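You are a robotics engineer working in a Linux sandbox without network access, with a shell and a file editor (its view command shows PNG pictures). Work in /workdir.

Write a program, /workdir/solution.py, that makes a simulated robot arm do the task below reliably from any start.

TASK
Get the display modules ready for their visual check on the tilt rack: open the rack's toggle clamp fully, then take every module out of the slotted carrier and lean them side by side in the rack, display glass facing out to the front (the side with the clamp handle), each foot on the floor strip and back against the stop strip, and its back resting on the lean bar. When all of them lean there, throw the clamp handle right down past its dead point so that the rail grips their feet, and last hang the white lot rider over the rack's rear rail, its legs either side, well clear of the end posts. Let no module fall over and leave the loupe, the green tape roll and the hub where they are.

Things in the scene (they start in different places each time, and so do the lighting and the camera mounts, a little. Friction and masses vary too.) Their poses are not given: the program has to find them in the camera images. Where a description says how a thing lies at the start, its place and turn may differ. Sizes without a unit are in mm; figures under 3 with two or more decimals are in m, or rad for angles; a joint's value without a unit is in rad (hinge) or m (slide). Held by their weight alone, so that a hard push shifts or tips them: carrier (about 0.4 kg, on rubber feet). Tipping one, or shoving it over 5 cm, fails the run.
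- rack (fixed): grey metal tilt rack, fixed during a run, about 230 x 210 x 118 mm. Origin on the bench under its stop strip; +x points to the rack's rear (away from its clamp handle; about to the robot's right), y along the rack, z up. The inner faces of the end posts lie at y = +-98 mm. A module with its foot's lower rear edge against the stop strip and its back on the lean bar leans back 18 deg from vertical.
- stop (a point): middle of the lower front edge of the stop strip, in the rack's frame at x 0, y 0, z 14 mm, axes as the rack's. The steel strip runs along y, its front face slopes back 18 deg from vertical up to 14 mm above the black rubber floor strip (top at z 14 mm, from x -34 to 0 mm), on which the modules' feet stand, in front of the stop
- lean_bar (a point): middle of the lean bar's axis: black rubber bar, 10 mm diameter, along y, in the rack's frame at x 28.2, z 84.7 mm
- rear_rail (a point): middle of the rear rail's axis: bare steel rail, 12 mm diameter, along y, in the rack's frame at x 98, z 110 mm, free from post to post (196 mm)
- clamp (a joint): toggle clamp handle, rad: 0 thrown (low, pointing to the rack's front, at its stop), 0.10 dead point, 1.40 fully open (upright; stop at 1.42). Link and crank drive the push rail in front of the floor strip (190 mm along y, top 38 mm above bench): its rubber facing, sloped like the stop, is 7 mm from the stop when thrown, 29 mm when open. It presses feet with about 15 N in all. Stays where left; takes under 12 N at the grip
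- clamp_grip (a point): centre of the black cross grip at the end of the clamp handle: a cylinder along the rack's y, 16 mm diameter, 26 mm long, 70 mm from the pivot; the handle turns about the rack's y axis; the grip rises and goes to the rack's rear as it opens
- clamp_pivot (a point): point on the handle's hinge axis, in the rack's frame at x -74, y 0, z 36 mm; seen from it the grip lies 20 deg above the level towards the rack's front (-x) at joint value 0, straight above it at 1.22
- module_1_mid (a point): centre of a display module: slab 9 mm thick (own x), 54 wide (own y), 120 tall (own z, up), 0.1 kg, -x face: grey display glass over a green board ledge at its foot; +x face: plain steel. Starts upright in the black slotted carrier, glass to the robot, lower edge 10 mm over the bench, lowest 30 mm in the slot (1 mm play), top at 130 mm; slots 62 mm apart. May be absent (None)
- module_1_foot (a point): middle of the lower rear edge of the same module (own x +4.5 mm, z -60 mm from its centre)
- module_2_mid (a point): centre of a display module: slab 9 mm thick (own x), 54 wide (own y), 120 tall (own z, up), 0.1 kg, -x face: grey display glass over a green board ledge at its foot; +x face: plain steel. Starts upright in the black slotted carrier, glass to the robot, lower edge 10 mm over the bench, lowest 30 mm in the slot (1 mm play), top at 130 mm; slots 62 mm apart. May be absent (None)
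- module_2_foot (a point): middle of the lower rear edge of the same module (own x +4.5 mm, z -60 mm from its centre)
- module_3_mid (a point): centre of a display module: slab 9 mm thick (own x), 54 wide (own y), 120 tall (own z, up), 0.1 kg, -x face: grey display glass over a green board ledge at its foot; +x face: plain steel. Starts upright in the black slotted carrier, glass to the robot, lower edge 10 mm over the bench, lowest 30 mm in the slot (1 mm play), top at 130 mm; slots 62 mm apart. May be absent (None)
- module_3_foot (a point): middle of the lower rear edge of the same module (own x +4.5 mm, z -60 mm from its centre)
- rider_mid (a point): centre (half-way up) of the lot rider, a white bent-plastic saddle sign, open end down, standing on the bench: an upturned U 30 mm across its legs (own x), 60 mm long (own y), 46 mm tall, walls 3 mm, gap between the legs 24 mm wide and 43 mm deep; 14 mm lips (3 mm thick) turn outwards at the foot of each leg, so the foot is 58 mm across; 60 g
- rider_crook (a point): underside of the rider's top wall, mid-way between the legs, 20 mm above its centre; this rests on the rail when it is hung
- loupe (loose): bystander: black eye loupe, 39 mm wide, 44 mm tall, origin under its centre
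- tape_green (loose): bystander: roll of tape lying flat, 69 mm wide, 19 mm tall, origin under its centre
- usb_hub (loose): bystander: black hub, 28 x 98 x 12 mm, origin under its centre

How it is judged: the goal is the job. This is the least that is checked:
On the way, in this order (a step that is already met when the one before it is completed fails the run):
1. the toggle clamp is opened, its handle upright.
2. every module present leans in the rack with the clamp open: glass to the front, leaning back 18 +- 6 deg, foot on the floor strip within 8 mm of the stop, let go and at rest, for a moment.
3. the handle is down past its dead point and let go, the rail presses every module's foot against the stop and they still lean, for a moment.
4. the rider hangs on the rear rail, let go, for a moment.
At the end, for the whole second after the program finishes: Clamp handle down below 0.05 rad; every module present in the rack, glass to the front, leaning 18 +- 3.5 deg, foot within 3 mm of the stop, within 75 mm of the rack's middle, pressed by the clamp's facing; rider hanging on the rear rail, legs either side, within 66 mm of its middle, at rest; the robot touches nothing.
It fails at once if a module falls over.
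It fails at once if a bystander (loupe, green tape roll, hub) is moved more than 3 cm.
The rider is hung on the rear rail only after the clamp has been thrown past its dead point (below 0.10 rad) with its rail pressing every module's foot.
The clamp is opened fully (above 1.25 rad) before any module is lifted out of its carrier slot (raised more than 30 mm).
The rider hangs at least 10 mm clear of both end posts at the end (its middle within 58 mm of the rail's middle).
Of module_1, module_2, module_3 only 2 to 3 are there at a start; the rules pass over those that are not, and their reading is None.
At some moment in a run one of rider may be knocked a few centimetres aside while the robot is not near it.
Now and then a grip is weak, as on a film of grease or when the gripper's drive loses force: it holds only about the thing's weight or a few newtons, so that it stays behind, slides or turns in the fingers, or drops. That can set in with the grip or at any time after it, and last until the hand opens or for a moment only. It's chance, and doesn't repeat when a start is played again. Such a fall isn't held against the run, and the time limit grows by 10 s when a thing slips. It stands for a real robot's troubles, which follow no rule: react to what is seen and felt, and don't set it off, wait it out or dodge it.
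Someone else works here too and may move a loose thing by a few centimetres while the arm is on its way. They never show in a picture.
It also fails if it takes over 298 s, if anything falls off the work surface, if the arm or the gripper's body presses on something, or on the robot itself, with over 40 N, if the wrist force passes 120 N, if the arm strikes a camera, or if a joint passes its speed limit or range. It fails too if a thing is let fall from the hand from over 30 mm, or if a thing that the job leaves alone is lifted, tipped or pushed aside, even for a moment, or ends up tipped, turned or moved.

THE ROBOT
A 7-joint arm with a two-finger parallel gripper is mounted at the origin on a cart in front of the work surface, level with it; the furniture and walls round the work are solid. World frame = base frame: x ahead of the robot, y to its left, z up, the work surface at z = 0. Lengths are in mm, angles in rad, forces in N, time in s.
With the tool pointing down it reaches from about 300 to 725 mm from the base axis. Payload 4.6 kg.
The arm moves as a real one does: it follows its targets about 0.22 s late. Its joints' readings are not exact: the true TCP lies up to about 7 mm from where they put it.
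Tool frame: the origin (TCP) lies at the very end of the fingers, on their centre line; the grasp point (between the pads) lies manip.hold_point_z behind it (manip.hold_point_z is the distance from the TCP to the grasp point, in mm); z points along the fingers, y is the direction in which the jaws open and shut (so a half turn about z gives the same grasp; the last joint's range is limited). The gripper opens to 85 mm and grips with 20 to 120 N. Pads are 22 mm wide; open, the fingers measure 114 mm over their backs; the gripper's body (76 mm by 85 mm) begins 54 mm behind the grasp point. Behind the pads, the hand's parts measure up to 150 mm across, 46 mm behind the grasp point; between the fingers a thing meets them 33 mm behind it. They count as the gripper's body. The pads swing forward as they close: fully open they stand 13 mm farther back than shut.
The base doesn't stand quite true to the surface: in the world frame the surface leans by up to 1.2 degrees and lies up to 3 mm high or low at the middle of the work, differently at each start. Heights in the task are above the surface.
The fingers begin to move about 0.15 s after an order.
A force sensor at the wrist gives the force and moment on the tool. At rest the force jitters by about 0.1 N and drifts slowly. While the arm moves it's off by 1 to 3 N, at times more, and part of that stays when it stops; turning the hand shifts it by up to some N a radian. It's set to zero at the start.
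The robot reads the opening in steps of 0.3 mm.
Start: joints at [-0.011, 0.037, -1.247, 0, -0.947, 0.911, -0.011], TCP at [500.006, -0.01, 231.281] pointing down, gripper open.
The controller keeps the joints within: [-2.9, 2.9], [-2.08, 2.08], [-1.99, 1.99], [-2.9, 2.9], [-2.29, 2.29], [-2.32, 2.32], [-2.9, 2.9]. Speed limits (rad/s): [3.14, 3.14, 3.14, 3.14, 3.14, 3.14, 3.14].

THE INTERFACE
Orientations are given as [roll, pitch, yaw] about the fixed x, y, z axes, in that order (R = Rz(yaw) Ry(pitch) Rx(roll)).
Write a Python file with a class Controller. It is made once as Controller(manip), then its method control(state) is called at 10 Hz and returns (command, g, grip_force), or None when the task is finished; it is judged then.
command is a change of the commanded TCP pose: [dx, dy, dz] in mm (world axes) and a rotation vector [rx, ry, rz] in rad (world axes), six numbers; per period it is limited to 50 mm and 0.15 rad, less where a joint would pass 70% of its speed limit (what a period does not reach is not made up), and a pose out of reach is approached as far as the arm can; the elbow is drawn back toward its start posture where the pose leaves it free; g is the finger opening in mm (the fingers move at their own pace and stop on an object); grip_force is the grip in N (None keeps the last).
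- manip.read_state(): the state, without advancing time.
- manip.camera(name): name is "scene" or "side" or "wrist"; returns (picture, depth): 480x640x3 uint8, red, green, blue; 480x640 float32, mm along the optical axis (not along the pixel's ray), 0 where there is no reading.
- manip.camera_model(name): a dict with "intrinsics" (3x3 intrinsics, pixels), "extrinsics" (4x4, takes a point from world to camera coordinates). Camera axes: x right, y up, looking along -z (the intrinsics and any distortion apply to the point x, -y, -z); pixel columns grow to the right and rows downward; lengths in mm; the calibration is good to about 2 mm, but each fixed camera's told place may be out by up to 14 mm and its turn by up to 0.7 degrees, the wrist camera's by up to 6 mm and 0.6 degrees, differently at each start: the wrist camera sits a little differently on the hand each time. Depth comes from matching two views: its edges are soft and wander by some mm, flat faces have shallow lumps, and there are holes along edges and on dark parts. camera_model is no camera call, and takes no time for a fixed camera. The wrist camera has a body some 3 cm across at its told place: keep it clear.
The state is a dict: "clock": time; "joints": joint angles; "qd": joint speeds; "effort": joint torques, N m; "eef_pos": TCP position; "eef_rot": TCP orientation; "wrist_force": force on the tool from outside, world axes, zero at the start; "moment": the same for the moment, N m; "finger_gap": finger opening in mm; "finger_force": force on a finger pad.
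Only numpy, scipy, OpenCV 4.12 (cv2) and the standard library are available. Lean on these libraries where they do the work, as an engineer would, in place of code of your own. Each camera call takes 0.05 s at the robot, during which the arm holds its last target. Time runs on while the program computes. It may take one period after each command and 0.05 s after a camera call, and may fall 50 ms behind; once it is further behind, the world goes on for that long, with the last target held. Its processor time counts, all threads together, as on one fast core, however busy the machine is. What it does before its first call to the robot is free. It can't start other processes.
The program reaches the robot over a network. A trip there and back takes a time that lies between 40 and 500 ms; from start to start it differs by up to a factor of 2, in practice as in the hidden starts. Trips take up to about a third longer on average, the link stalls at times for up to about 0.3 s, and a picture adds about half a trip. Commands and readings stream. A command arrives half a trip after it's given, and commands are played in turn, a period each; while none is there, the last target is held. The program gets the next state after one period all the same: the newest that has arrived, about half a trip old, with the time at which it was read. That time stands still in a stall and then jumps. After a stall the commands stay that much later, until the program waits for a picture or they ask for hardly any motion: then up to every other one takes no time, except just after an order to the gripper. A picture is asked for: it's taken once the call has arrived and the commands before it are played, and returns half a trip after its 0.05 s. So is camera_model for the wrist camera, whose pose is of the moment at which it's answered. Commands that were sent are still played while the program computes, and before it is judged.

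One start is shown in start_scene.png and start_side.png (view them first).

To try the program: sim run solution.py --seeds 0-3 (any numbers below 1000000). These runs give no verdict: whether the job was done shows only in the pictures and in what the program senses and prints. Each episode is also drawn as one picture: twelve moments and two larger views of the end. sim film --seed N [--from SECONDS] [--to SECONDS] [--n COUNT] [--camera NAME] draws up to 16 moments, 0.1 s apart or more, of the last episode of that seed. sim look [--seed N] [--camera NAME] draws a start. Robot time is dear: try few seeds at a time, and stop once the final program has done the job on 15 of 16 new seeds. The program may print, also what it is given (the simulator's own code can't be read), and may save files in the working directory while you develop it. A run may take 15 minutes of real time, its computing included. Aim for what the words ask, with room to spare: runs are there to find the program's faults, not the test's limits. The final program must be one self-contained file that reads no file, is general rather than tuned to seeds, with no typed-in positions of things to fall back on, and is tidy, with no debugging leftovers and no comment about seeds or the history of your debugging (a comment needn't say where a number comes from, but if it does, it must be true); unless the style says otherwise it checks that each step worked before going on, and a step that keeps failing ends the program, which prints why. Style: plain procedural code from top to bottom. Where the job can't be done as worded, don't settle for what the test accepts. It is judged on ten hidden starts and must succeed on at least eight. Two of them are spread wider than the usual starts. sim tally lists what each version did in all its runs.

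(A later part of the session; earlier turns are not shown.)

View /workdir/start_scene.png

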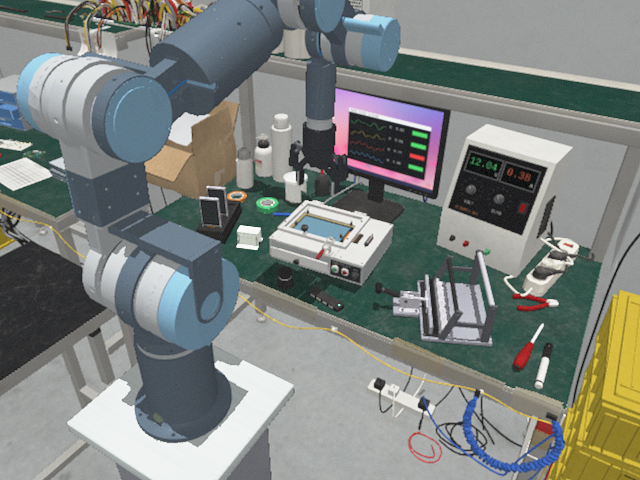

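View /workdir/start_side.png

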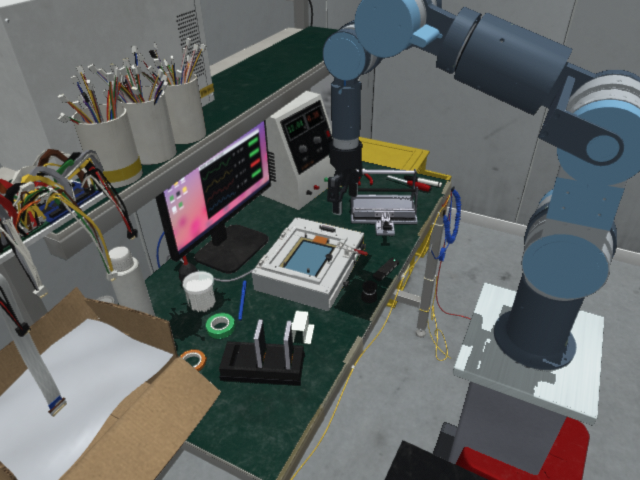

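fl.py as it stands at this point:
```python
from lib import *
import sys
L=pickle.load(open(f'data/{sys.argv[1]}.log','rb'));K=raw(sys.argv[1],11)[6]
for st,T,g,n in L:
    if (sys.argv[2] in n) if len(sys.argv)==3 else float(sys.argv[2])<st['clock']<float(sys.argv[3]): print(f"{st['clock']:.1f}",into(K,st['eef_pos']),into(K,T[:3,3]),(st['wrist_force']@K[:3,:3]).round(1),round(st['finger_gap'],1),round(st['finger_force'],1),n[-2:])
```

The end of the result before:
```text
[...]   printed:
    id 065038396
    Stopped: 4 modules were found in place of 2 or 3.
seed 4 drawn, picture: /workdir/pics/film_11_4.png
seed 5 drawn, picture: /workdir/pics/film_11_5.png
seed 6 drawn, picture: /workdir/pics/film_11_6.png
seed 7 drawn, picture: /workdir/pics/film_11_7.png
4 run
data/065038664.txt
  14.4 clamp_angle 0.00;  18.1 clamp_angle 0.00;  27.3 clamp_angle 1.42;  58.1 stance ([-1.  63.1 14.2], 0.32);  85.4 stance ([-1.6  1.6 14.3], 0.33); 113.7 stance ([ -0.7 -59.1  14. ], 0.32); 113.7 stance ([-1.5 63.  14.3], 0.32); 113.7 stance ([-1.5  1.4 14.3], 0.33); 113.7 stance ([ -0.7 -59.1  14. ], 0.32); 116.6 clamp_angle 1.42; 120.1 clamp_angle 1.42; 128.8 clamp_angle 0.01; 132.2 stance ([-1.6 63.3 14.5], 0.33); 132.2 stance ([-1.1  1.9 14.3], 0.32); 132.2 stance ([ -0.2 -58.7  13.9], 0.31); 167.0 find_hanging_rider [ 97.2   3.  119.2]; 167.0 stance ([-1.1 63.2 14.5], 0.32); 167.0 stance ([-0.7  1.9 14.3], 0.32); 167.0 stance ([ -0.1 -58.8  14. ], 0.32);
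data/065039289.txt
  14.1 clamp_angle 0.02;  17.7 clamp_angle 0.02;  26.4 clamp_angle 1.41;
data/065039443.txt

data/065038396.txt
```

```bash
cd /workdir; grep -h standing_mod data/065039443.txt data/065038396.txt; tail -22 data/065039289.txt; python3 fl.py 065039289 33 43 | cut -c1-130;  python3 fl.py 065038664 23 25.5; python3 fl.py 065038664 124.5 127
```

View /workdir/pics/film_11_5.png

```text
   9.9 find_standing_modules -> ([[447.9 307.2  71.1] [0.2 0.1 0.7]], [[508.9 308.7  71. ] [0.2 0.  3.4]], [[569.2 311.9  71. ] [0.2 0.  3.6]], [[638.1 503.7  71.7] [ 0.1 -0.2 87.1]])
   9.9 find_standing_modules -> ()
   9.9 find_standing_modules -> ()
   9.0 find_standing_modules -> ([[456.3 337.   76.3] [ 0.6 -1.4 28.4]], [[509.5 366.3  77.7] [ 0.5 -1.4 29.7]], [[562.6 394.5  79.2] [ 0.5 -1.4 30.5]], [[635.4 500.6  82.5] [-0.9 -1.2 86.5]])
   9.0 find_standing_modules -> ()
   9.0 find_standing_modules -> ()
  17.7 clamp_angle -> 0.02
  23.7 swing_handle [6.0s] -> None
  24.4 set_fingers [0.7s] -> 44.05
  26.4 shot 10 wrist
  26.4 find_grip -> [-60.9   0.3 105.6]
  26.4 clamp_angle -> 1.41
  26.4 work_clamp [15.0s] -> None
  26.4 choose_module_grasp -> [[431.9 285.5 101.9] [179.4  -1.4  84.5]]
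  31.4 shot 11 wrist
  31.4 find_standing_modules -> ([[428.2 285.4  72.3] [ 1.4 -0.5 -6.8]], [[488.3 277.9  72.8] [ 1.4 -0.5 -6.7]], [[549.  270.5  73.3] [ 1.4 -0.5 -7.3]])
  31.4 choose_module_grasp -> [[427.8 284.7 102.3] [179.5  -1.4  83.2]]
  34.9 approach [2.0s] -> True
  35.6 set_fingers [0.7s] -> 8.28
  36.8 shot 12 wrist
  36.8 find_in_hand -> [[-1.  -0.  29.7] [179.9   0.   90. ]]
  36.8 check_hold -> [[-1.  -0.  29.7] [179.9   0.   90. ]]
  36.8 pick [5.5s] -> [[-1.  -0.  29.7] [179.9   0.   90. ]]
  38.1 take_module [11.8s] -> [[-1.  -0.  29.7] [179.9   0.   90. ]]
  42.3 check_hold -> None
  42.3 lean_module [1.4s] -> None
  43.9 shot 13 wrist
  43.9 find_leaning_module -> None
33.1 [-562.04  116.68  143.38] [-562.23  116.49  135.88] [ 2.1 -1.6  0.1] 32.0 0.0 ['pick', 'approach']
33.2 [-562.06  116.71  142.67] [-562.26  116.5   133.5 ] [ 1.9 -1.7  0.1] 32.0 0.0 ['pick', 'approach']
33.3 [-562.07  116.69  141.03] [-562.28  116.52  131.13] [ 1.8 -1.4  0.3] 32.0 0.0 ['pick', 'approach']
33.4 [-562.08  116.67  139.12] [-562.31  116.53  128.75] [ 2.1 -2.1  0.5] 32.0 0.0 ['pick', 'approach']
33.5 [-562.11  116.66  136.67] [-562.34  116.54  126.38] [ 1.9 -2.2  0.5] 32.0 0.0 ['pick', 'approach']
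33.6 [-562.14  116.67  134.35] [-562.37  116.56  124.  ] [ 1.9 -1.9  0.3] 32.0 0.0 ['pick', 'approach']
33.7 [-562.17  116.69  132.  ] [-562.4   116.57  121.63] [ 2.1 -2.   0.2] 32.0 0.0 ['pick', 'approach']
33.8 [-562.2   116.7   129.64] [-562.42  116.58  119.25] [ 2.1 -1.9  0.2] 32.0 0.0 ['pick', 'approach']
33.9 [-562.23  116.72  127.27] [-562.45  116.6   116.88] [ 1.9 -2.2 -0.1] 32.0 0.0 ['pick', 'approach']
33.9 [-562.25  116.73  125.89] [-562.48  116.61  114.5 ] [ 2.  -1.9  0.5] 32.0 0.0 ['pick', 'approach']
34.1 [-562.29  116.75  122.53] [-562.51  116.62  112.13] [ 1.7 -2.   0.4] 32.0 0.0 ['pick', 'approach']
34.2 [-562.32  116.76  120.36] [-562.53  116.64  109.75] [ 1.7 -1.9  0.2] 32.0 0.0 ['pick', 'approach']
34.3 [-562.34  116.75  118.04] [-562.56  116.65  107.38] [ 1.7 -1.6  0.2] 32.0 0.0 ['pick', 'approach']
34.4 [-562.37  116.8   115.87] [-562.59  116.66  105.  ] [ 1.8 -2.1  0.3] 32.0 0.0 ['pick', 'approach']
34.5 [-562.4   116.81  113.58] [-562.59  116.66  105.  ] [ 1.7 -1.8  0.2] 32.0 0.0 ['pick', 'approach']
34.6 [-562.43  116.82  111.23] [-562.59  116.66  105.  ] [ 1.7 -1.7 -0.1] 32.0 0.0 ['pick', 'approach']
34.7 [-562.45  116.83  109.07] [-562.59  116.66  105.  ] [ 1.8 -1.7 -0.3] 32.0 0.0 ['pick', 'approach']
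34.8 [-562.47  116.8   107.01] [-562.59  116.66  105.  ] [ 1.8 -2.   0.1] 32.0 0.0 ['pick', 'approach']
34.9 [-562.49  116.79  105.91] [-562.59  116.66  105.  ] [ 1.7 -1.9  0.3] 32.0 0.0 ['set_fingers', 'wait']
35.0 [-562.5   116.83  105.53] [-562.59  116.66  105.  ] [ 1.8 -1.9  0.3] 32.0 0.0 ['set_fingers', 'wait']
35.1 [-562.51  116.85  105.37] [-562.59  116.66  105.  ] [ 1.7 -1.9  0.1] 32.0 0.0 ['set_fingers', 'wait']
35.2 [-562.5   116.85  105.31] [-562.59  116.66  105.  ] [ 1.7 -1.8  0.1] 31.5 0.0 ['set_fingers', 'wait']
35.3 [-562.51  116.86  105.28] [-562.59  116.66  105.  ] [ 1.7 -1.9  0.1] 18.7 0.0 ['set_fingers', 'wait']
35.4 [-562.53  116.96  105.3 ] [-562.59  116.66  105.  ] [ 2.2 -2.2  6.2] 8.3 52.8 ['set_fingers', 'wait']
35.5 [-562.53  116.98  105.3 ] [-562.59  116.66  105.  ] [ 2.7 -2.4  6.1] 8.3 52.8 ['set_fingers', 'wait']
35.6 [-562.53  116.99  105.29] [-562.57  116.65  106.88] [ 2.7 -2.6  6.3] 8.3 52.8 ['glide', 'step_to']
35.7 [-562.52  116.99  105.3 ] [-562.52  116.63  111.34] [ 2.6 -2.6  5.8] 8.3 52.9 ['glide', 'step_to']
35.8 [-562.53  117.01  105.3 ] [-562.45  116.6   116.67] [ 2.7 -2.7  5.8] 8.3 52.8 ['glide', 'step_to']
35.9 [-562.54  117.01  105.3 ] [-562.4   116.57  121.13] [ 2.6 -2.8  5.7] 8.3 52.8 ['glide', 'step_to']
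36.0 [-562.5   116.84  105.88] [-562.38  116.56  123.  ] [ 2.  -2.  -1.2] 8.3 52.0 ['glide', 'step_to']
36.1 [-562.5   116.8   109.27] [-562.38  116.56  123.  ] [ 1.4 -1.5 -1.7] 8.3 52.0 ['move', 'settle']
36.2 [-562.52  116.79  113.56] [-562.38  116.56  123.  ] [ 1.4 -1.7 -1. ] 8.3 52.0 ['move', 'settle']
36.3 [-562.55  116.89  118.28] [-562.38  116.56  123.  ] [ 1.8 -1.9 -0.7] 8.3 52.0 ['move', 'settle']
36.4 [-562.57  116.88  121.04] [-562.38  116.56  123.  ] [ 2.2 -2.  -0.8] 8.3 52.0 ['move', 'settle']
36.5 [-562.55  116.79  122.22] [-562.38  116.56  123.  ] [ 1.9 -1.9 -0.9] 8.3 52.0 ['move', 'settle']
36.6 [-562.53  116.71  122.79] [-562.35  116.55  125.19] [ 2.  -1.8 -0.9] 8.3 52.0 ['glide', 'step_to']
36.9 [-562.37  116.73  123.21] [-562.28  116.51  131.27] [ 1.7 -1.9 -0.4] 8.8 3.8 ['glide', 'step_to']
37.0 [-562.33  116.77  123.28] [-562.17  116.46  140.54] [ 1.6 -2.1 -0.3] 8.8 3.5 ['glide', 'step_to']
37.1 [-562.28  116.68  123.97] [-562.04  116.4   152.29] [ 1.9 -2.  -1.2] 8.8 5.8 ['glide', 'step_to']
37.2 [-562.24  116.65  125.25] [-561.88  116.32  165.81] [ 1.8 -1.9 -0.8] 8.8 5.7 ['glide', 'step_to']
37.2 [-562.24  116.65  125.25] [-561.71  116.24  180.39] [ 1.8 -1.9 -0.8] 8.8 5.7 ['glide', 'step_to']
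37.4 [-562.06  116.7   140.74] [-561.53  116.15  195.33] [ 2.  -2.4 -0.2] 8.3 5.3 ['glide', 'step_to']
37.5 [-562.06  116.98  147.58] [-561.36  116.07  209.92] [ 1.8 -1.3  0.8] 0.0 0.0 ['glide', 'step_to']
37.6 [-561.92  116.68  152.31] [-561.2   115.99  223.44] [ 1.8 -2.2 -0.4] 0.0 0.0 ['glide', 'step_to']
37.7 [-561.77  116.45  161.13] [-561.06  115.93  235.19] [ 1.6 -2.3 -0.1] 0.0 0.0 ['glide', 'step_to']
37.8 [-561.66  116.62  173.41] [-560.95  115.87  244.46] [ 1.7 -2.4 -0.3] 0.0 0.0 ['glide', 'step_to']
37.9 [-561.5   116.71  187.22] [-560.88  115.84  250.54] [ 1.3 -1.3 -0.3] 0.0 0.0 ['glide', 'step_to']
38.0 [-561.34  116.71  200.19] [-560.86  115.83  252.72] [ 1.4 -2.1  0.1] 0.0 0.0 ['glide', 'step_to']
38.1 [-561.12  116.66  215.05] [-558.82  115.63  252.71] [ 2.1 -2.2  0.4] 0.0 0.0 ['glide', 'step_to']
38.2 [-560.94  116.63  227.71] [-552.92  115.06  252.67] [ 2.3 -2.1  0.6] 0.0 0.0 ['glide', 'step_to']
38.3 [-560.77  116.51  237.92] [-543.45  114.15  252.6 ] [ 2.4 -1.  -0.3] 0.0 0.0 ['glide', 'step_to']
38.4 [-560.76  116.34  244.78] [-530.7   112.93  252.5 ] [ 1.9 -1.7  0.1] 0.0 0.0 ['glide', 'step_to']
38.5 [-560.55  116.17  249.31] [-514.98  111.41  252.39] [ 2.  -2.1  0. ] 0.0 0.0 ['glide', 'step_to']
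38.6 [-558.79  115.85  251.09] [-496.58  109.64  252.25] [ 1.5 -1.7 -0.1] 0.0 0.0 ['glide', 'step_to']
38.7 [-554.51  115.58  252.38] [-475.8   107.65  252.1 ] [ 1.6 -2.1 -0.1] 0.0 0.0 ['glide', 'step_to']
38.8 [-546.92  114.6   252.88] [-452.94  105.45  251.94] [ 1.2 -2.6  0. ] 0.0 0.0 ['glide', 'step_to']
38.9 [-536.18  113.71  252.85] [-428.29  103.08  251.76] [ 1.8 -2.   0.1] 0.0 0.0 ['glide', 'step_to']
39.0 [-522.37  112.51  252.75] [-402.15  100.56  251.56] [ 1.5 -1.6 -0.6] 0.0 0.0 ['glide', 'step_to']
39.1 [-505.76  111.03  252.65] [-374.83   97.93  251.36] [ 1.8 -2.6  1.1] 0.0 0.0 ['glide', 'step_to']
39.2 [-486.67  109.32  252.54] [-346.61   95.22  251.16] [ 0.7 -1.8  1. ] 0.0 0.0 ['glide', 'step_to']
39.3 [-465.31  107.39  252.38] [-317.79   92.45  250.95] [ 0.7 -1.5  0.1] 0.0 0.0 ['glide', 'step_to']
39.4 [-442.02  105.27  252.21] [-288.68   89.65  250.73] [ 2.3 -2.8  1.6] 0.0 0.0 ['glide', 'step_to']
39.5 [-417.06  102.99  252.02] [-259.57   86.85  250.52] [ 0.7 -0.8  0.1] 0.0 0.0 ['glide', 'step_to']
39.6 [-390.76  100.53  251.87] [-230.75   84.08  250.31] [-0.1 -1.1  0.1] 0.0 0.0 ['glide', 'step_to']
39.7 [-363.49   97.41  251.26] [-202.53   81.36  250.1 ] [ 0.4 -2.   0.7] 0.0 0.0 ['glide', 'step_to']
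39.8 [-335.4    94.69  250.9 ] [-175.2    78.73  249.91] [ 0.8 -1.9 -0.3] 0.0 0.0 ['glide', 'step_to']
39.9 [-306.79   92.02  250.74] [-149.07   76.22  249.71] [ 1.1 -1.3  1.4] 0.0 0.0 ['glide', 'step_to']
40.0 [-278.01   89.26  250.55] [-124.42   73.85  249.53] [ 0.1 -1.9  0.9] 0.0 0.0 ['glide', 'step_to']
40.1 [-249.33   86.49  250.39] [-101.56   71.65  249.37] [ 1.   0.  -0.2] 0.0 0.0 ['glide', 'step_to']
40.2 [-221.09   83.78  250.23] [-80.78  69.65 249.21] [ 0.8 -1.2 -0.4] 0.0 0.0 ['glide', 'step_to']
40.3 [-193.55   81.12  250.06] [-62.38  67.88 249.08] [ 0.7 -1.7 -0.4] 0.0 0.0 ['glide', 'step_to']
40.4 [-167.04   78.58  249.9 ] [-46.65  66.37 248.97] [ 0.8 -1.8 -0.2] 0.0 0.0 ['glide', 'step_to']
40.5 [-141.81   76.15  249.74] [-33.91  65.14 248.87] [ 0.3 -0.9  1.2] 0.0 0.0 ['glide', 'step_to']
40.6 [-120.     74.01  249.58] [-24.44  64.23 248.8 ] [-0.5 -0.4  0.5] 0.0 0.0 ['glide', 'step_to']
40.7 [-96.09  71.55 249.39] [-18.53  63.66 248.76] [ 0.5 -0.5 -0.4] 0.0 0.0 ['glide', 'step_to']
40.8 [-76.31  69.5  249.23] [-16.5   63.47 248.75] [ 1.  -0.9  1. ] 0.0 0.0 ['glide', 'step_to']
40.9 [-59.04  67.68 249.05] [-16.5   63.47 244.87] [ 1.1 -0.3  0.6] 0.0 0.0 ['glide', 'step_to']
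41.0 [-44.5   66.18 248.95] [-16.5   63.47 234.87] [ 0.9 -1.2  0.2] 0.0 0.0 ['glide', 'step_to']
41.1 [-33.67  65.2  248.97] [-16.5   63.47 221.19] [ 0.2 -0.9  0.5] 0.0 0.0 ['glide', 'step_to']
41.2 [-24.75  64.38 248.94] [-16.5   63.47 206.3 ] [ 0.6 -0.9  0. ] 0.0 0.0 ['glide', 'step_to']
41.3 [-20.13  64.   248.42] [-16.5   63.47 192.62] [ 0.4 -1.1  0.5] 0.0 0.0 ['glide', 'step_to']
41.4 [-18.18  63.72 246.06] [-16.5   63.47 182.62] [-0.2 -0.9  0.7] 0.0 0.0 ['glide', 'step_to']
41.5 [-16.98  64.01 238.87] [-16.5   63.47 178.75] [ 0.9 -0.8  1. ] 0.0 0.0 ['glide', 'step_to']
41.6 [-16.73  63.89 228.42] [-16.5   63.47 178.75] [ 0.4 -1.4  0.8] 0.0 0.0 ['move', 'settle']
41.7 [-16.56  63.78 214.36] [-16.5   63.47 178.75] [ 0.2 -0.6  0.4] 0.0 0.0 ['move', 'settle']
41.8 [-16.43  63.65 201.4 ] [-16.5   63.47 178.75] [ 0.2 -0.9 -0. ] 0.0 0.0 ['move', 'settle']
41.9 [-16.37  63.47 190.74] [-16.5   63.47 178.75] [ 0.3 -0.8  0.5] 0.0 0.0 ['move', 'settle']
42.0 [-16.34  63.38 184.14] [-16.5   63.47 178.75] [ 0.3 -1.1 -0.1] 0.0 0.0 ['move', 'settle']
42.1 [-16.23  63.41 181.19] [-16.5   63.47 178.75] [ 0.4 -1.1  0.3] 0.0 0.0 ['move', 'settle']
42.2 [-16.11  63.48 180.03] [-16.5   63.47 178.75] [ 0.2 -0.9  0.1] 0.0 0.0 ['move', 'settle']
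42.3 [-16.05  63.56 179.54] [-15.36  61.17 181.81] [ 0.2 -0.9  0.2] 0.0 0.0 ['glide', 'step_to']
42.4 [-16.06  63.69 179.37] [-12.36  55.11 189.88] [ 0.4 -0.9 -0.1] 0.0 0.0 ['glide', 'step_to']
42.5 [-16.07  63.81 179.31] [ -8.12  46.55 201.29] [ 0.1 -0.8  0.1] 0.0 0.0 ['glide', 'step_to']
42.6 [-16.09  63.8  179.39] [ -3.25  36.73 214.37] [ 0.1 -0.6  0.1] 0.0 0.0 ['glide', 'step_to']
42.7 [-15.68  62.03 180.99] [  1.62  26.92 227.45] [-0.2 -0.6  0.1] 13.3 0.0 ['glide', 'step_to']
42.8 [-13.62  57.49 186.87] [  5.86  18.35 238.87] [ 0.  -1.  -0.4] 28.3 0.0 ['glide', 'step_to']
42.9 [ -9.95  50.7  196.28] [  8.86  12.3  246.94] [ 0.7 -0.3  0.3] 43.3 0.0 ['glide', 'step_to']
23.1 [-59.65  -0.77  90.83] [-54.69  -1.89  88.51] [-1.1 -1.2  8.2] 24.8 29.1 ['swing_handle', 'step_to']
23.1 [-58.7   -0.79  90.51] [-53.75  -1.92  88.25] [-0.3 -1.   6. ] 24.8 29.0 ['swing_handle', 'step_to']
23.2 [-57.69  -0.78  90.37] [-52.83  -1.94  87.97] [-0.4 -0.8  6.5] 24.8 29.1 ['swing_handle', 'step_to']
23.4 [-56.73  -0.8   90.22] [-51.9   -1.96  87.69] [-0.6 -1.   7.4] 24.8 29.1 ['swing_handle', 'step_to']
23.4 [-55.86  -0.8   90.08] [-50.98  -1.98  87.39] [-0.7 -0.9  6.6] 24.8 29.0 ['swing_handle', 'step_to']
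23.6 [-54.81  -0.83  89.69] [-50.07  -2.    87.08] [ 0.2 -0.8  6.3] 24.8 29.0 ['swing_handle', 'step_to']
23.6 [-53.84  -0.83  89.5 ] [-49.16  -2.02  86.76] [ 0.  -0.7  7. ] 24.8 29.1 ['swing_handle', 'step_to']
23.7 [-52.97  -0.83  89.33] [-48.26  -2.04  86.44] [-0.2 -0.8  7.6] 24.8 29.1 ['swing_handle', 'step_to']
23.9 [-51.96  -0.83  89.01] [-47.36  -2.05  86.08] [ 0.1 -0.1  5.7] 24.8 29.3 ['swing_handle', 'step_to']
23.9 [-51.    -0.82  88.72] [-46.47  -2.07  85.72] [ 0.1 -0.7  6.9] 24.8 29.1 ['swing_handle', 'step_to']
24.1 [-50.05  -0.83  88.49] [-45.59  -2.09  85.37] [ 0.4 -0.6  7.6] 24.8 29.1 ['swing_handle', 'step_to']
24.1 [-49.12  -0.87  88.17] [-44.71  -2.11  85.  ] [ 0.6 -1.   7.5] 24.6 29.0 ['swing_handle', 'step_to']
24.2 [-48.32  -0.88  87.86] [-48.32  -0.88  87.86] [-2.3  0.9  6.8] 24.6 29.0 ['swing_handle', 'step_to']
24.3 [-48.02  -0.9   87.64] [-48.32  -0.88  87.86] [-8.1  1.7 13.8] 24.6 28.7 ['set_fingers', 'wait']
24.4 [-47.82  -0.88  87.47] [-48.32  -0.88  87.86] [-13.4   0.2  19.5] 24.6 28.7 ['set_fingers', 'wait']
24.6 [-47.63  -0.87  87.3 ] [-48.32  -0.88  87.86] [-18.4  -0.4  25.2] 24.6 28.6 ['set_fingers', 'wait']
24.6 [-47.35  -0.9   87.08] [-48.32  -0.88  87.86] [-11.   -2.   15.4] 24.6 28.5 ['set_fingers', 'wait']
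24.7 [-47.51  -0.8   87.35] [-48.32  -0.88  87.86] [-8.1 -5.6  1.9] 24.6 29.3 ['set_fingers', 'wait']
24.9 [-46.82  -0.4   88.07] [-48.32  -0.88  87.86] [ 2.8  0.6 -0.1] 39.0 0.0 ['set_fingers', 'wait']
24.9 [-46.86  -0.22  88.52] [-48.32  -0.88  87.86] [2.9 0.6 0.1] 44.1 0.0 ['set_fingers', 'wait']
25.1 [-47.31  -0.31  88.42] [-48.32  -0.88  87.86] [ 2.7  0.8 -0. ] 44.1 0.0 ['set_fingers', 'wait']
25.1 [-47.73  -0.51  88.24] [-48.32  -0.88  87.86] [2.8 0.8 0.1] 44.1 0.0 ['set_fingers', 'wait']
25.2 [-47.93  -0.58  88.16] [-48.32  -0.92  91.19] [2.7 0.6 0.2] 44.1 0.0 ['glide', 'step_to']
25.3 [-48.07  -0.63  88.1 ] [-48.33  -0.99  99.53] [2.9 0.6 0.3] 44.1 0.0 ['glide', 'step_to']
25.4 [-48.15  -0.67  88.06] [-48.34  -1.09 110.36] [2.8 0.7 0. ] 44.1 0.0 ['glide', 'step_to']
124.6 [-137.25   -0.11   47.13] [-138.99   -0.04   42.51] [0.4 3.3 9.7] 25.1 37.3 ['swing_handle', 'step_to']
124.7 [-137.58   -0.09   46.14] [-139.3    -0.01   41.58] [1.4 2.7 8. ] 25.1 37.3 ['swing_handle', 'step_to']
124.8 [-137.95   -0.05   45.39] [-139.57    0.04   40.64] [3.  3.5 7.3] 25.1 37.2 ['swing_handle', 'step_to']
124.9 [-138.27   -0.06   44.43] [-139.84    0.06   39.71] [2.1 2.3 7.4] 25.1 37.4 ['swing_handle', 'step_to']
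125.0 [-138.59    0.01   43.62] [-140.09    0.09   38.77] [2.2 1.9 7.4] 25.1 37.4 ['swing_handle', 'step_to']
125.1 [-138.91   -0.03   42.72] [-140.34    0.1    37.83] [1.5 1.3 7.4] 25.1 37.4 ['swing_handle', 'step_to']
125.2 [-139.21    0.04   41.85] [-140.59    0.11   36.89] [0.7 1.2 7.7] 25.1 37.5 ['swing_handle', 'step_to']
125.3 [-139.55   -0.03   40.85] [-140.82    0.13   35.94] [1.  1.4 7.6] 25.1 37.6 ['swing_handle', 'step_to']
125.4 [-139.83    0.03   39.93] [-141.05    0.14   35.  ] [0.1 1.5 7.7] 25.1 37.6 ['swing_handle', 'step_to']
125.5 [-140.14   -0.03   38.93] [-141.26    0.16   34.06] [0.2 1.4 7.7] 25.1 37.7 ['swing_handle', 'step_to']
125.6 [-140.35    0.02   38.02] [-141.41    0.15   33.1 ] [3.7 0.1 5.5] 25.1 37.6 ['swing_handle', 'step_to']
125.7 [-140.65   -0.02   37.04] [-141.6     0.17   32.15] [0.1 1.5 7.8] 25.1 37.7 ['swing_handle', 'step_to']
125.8 [-140.77    0.04   36.14] [-141.76    0.15   31.2 ] [ 2.4 -0.7 12. ] 25.1 38.2 ['swing_handle', 'step_to']
125.9 [-140.8     0.12   35.82] [-140.8     0.12   35.82] [-0.1 -3.7 24. ] 25.1 39.0 ['swing_handle', 'step_to']
126.0 [-140.84    0.2    35.52] [-140.8     0.12   35.82] [-1.8 -6.3 35.8] 25.1 39.8 ['set_fingers', 'wait']
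126.1 [-140.87    0.28   35.24] [-140.8     0.12   35.82] [-3.6 -9.1 46.1] 25.1 40.5 ['set_fingers', 'wait']
126.2 [-140.86    0.29   35.26] [-140.8     0.12   35.82] [-4.4 -9.5 44.7] 25.1 40.4 ['set_fingers', 'wait']
126.3 [-140.91    0.28   35.42] [-140.8     0.12   35.82] [ 1.9 -0.4 -0.3] 27.5 0.0 ['set_fingers', 'wait']
126.4 [-140.94    0.23   35.28] [-140.8     0.12   35.82] [2.6 0.5 0.3] 42.2 0.0 ['set_fingers', 'wait']
126.5 [-141.13    0.01   35.23] [-140.8     0.12   35.82] [2.7 0.4 0.3] 44.1 0.0 ['set_fingers', 'wait']
126.6 [-141.18   -0.03   35.36] [-140.8     0.12   35.82] [2.6 0.5 0.3] 44.1 0.0 ['set_fingers', 'wait']
126.7 [-141.07    0.07   35.61] [-140.81    0.09   39.15] [3.1 0.6 0.1] 44.1 0.0 ['glide', 'step_to']
126.8 [-140.98    0.08   35.74] [-140.82    0.01   47.49] [3.  0.6 0.1] 44.1 0.0 ['glide', 'step_to']
126.9 [-140.93    0.09   35.85] [-140.83   -0.09   58.32] [2.7 0.6 0. ] 44.1 0.0 ['glide', 'step_to']
```

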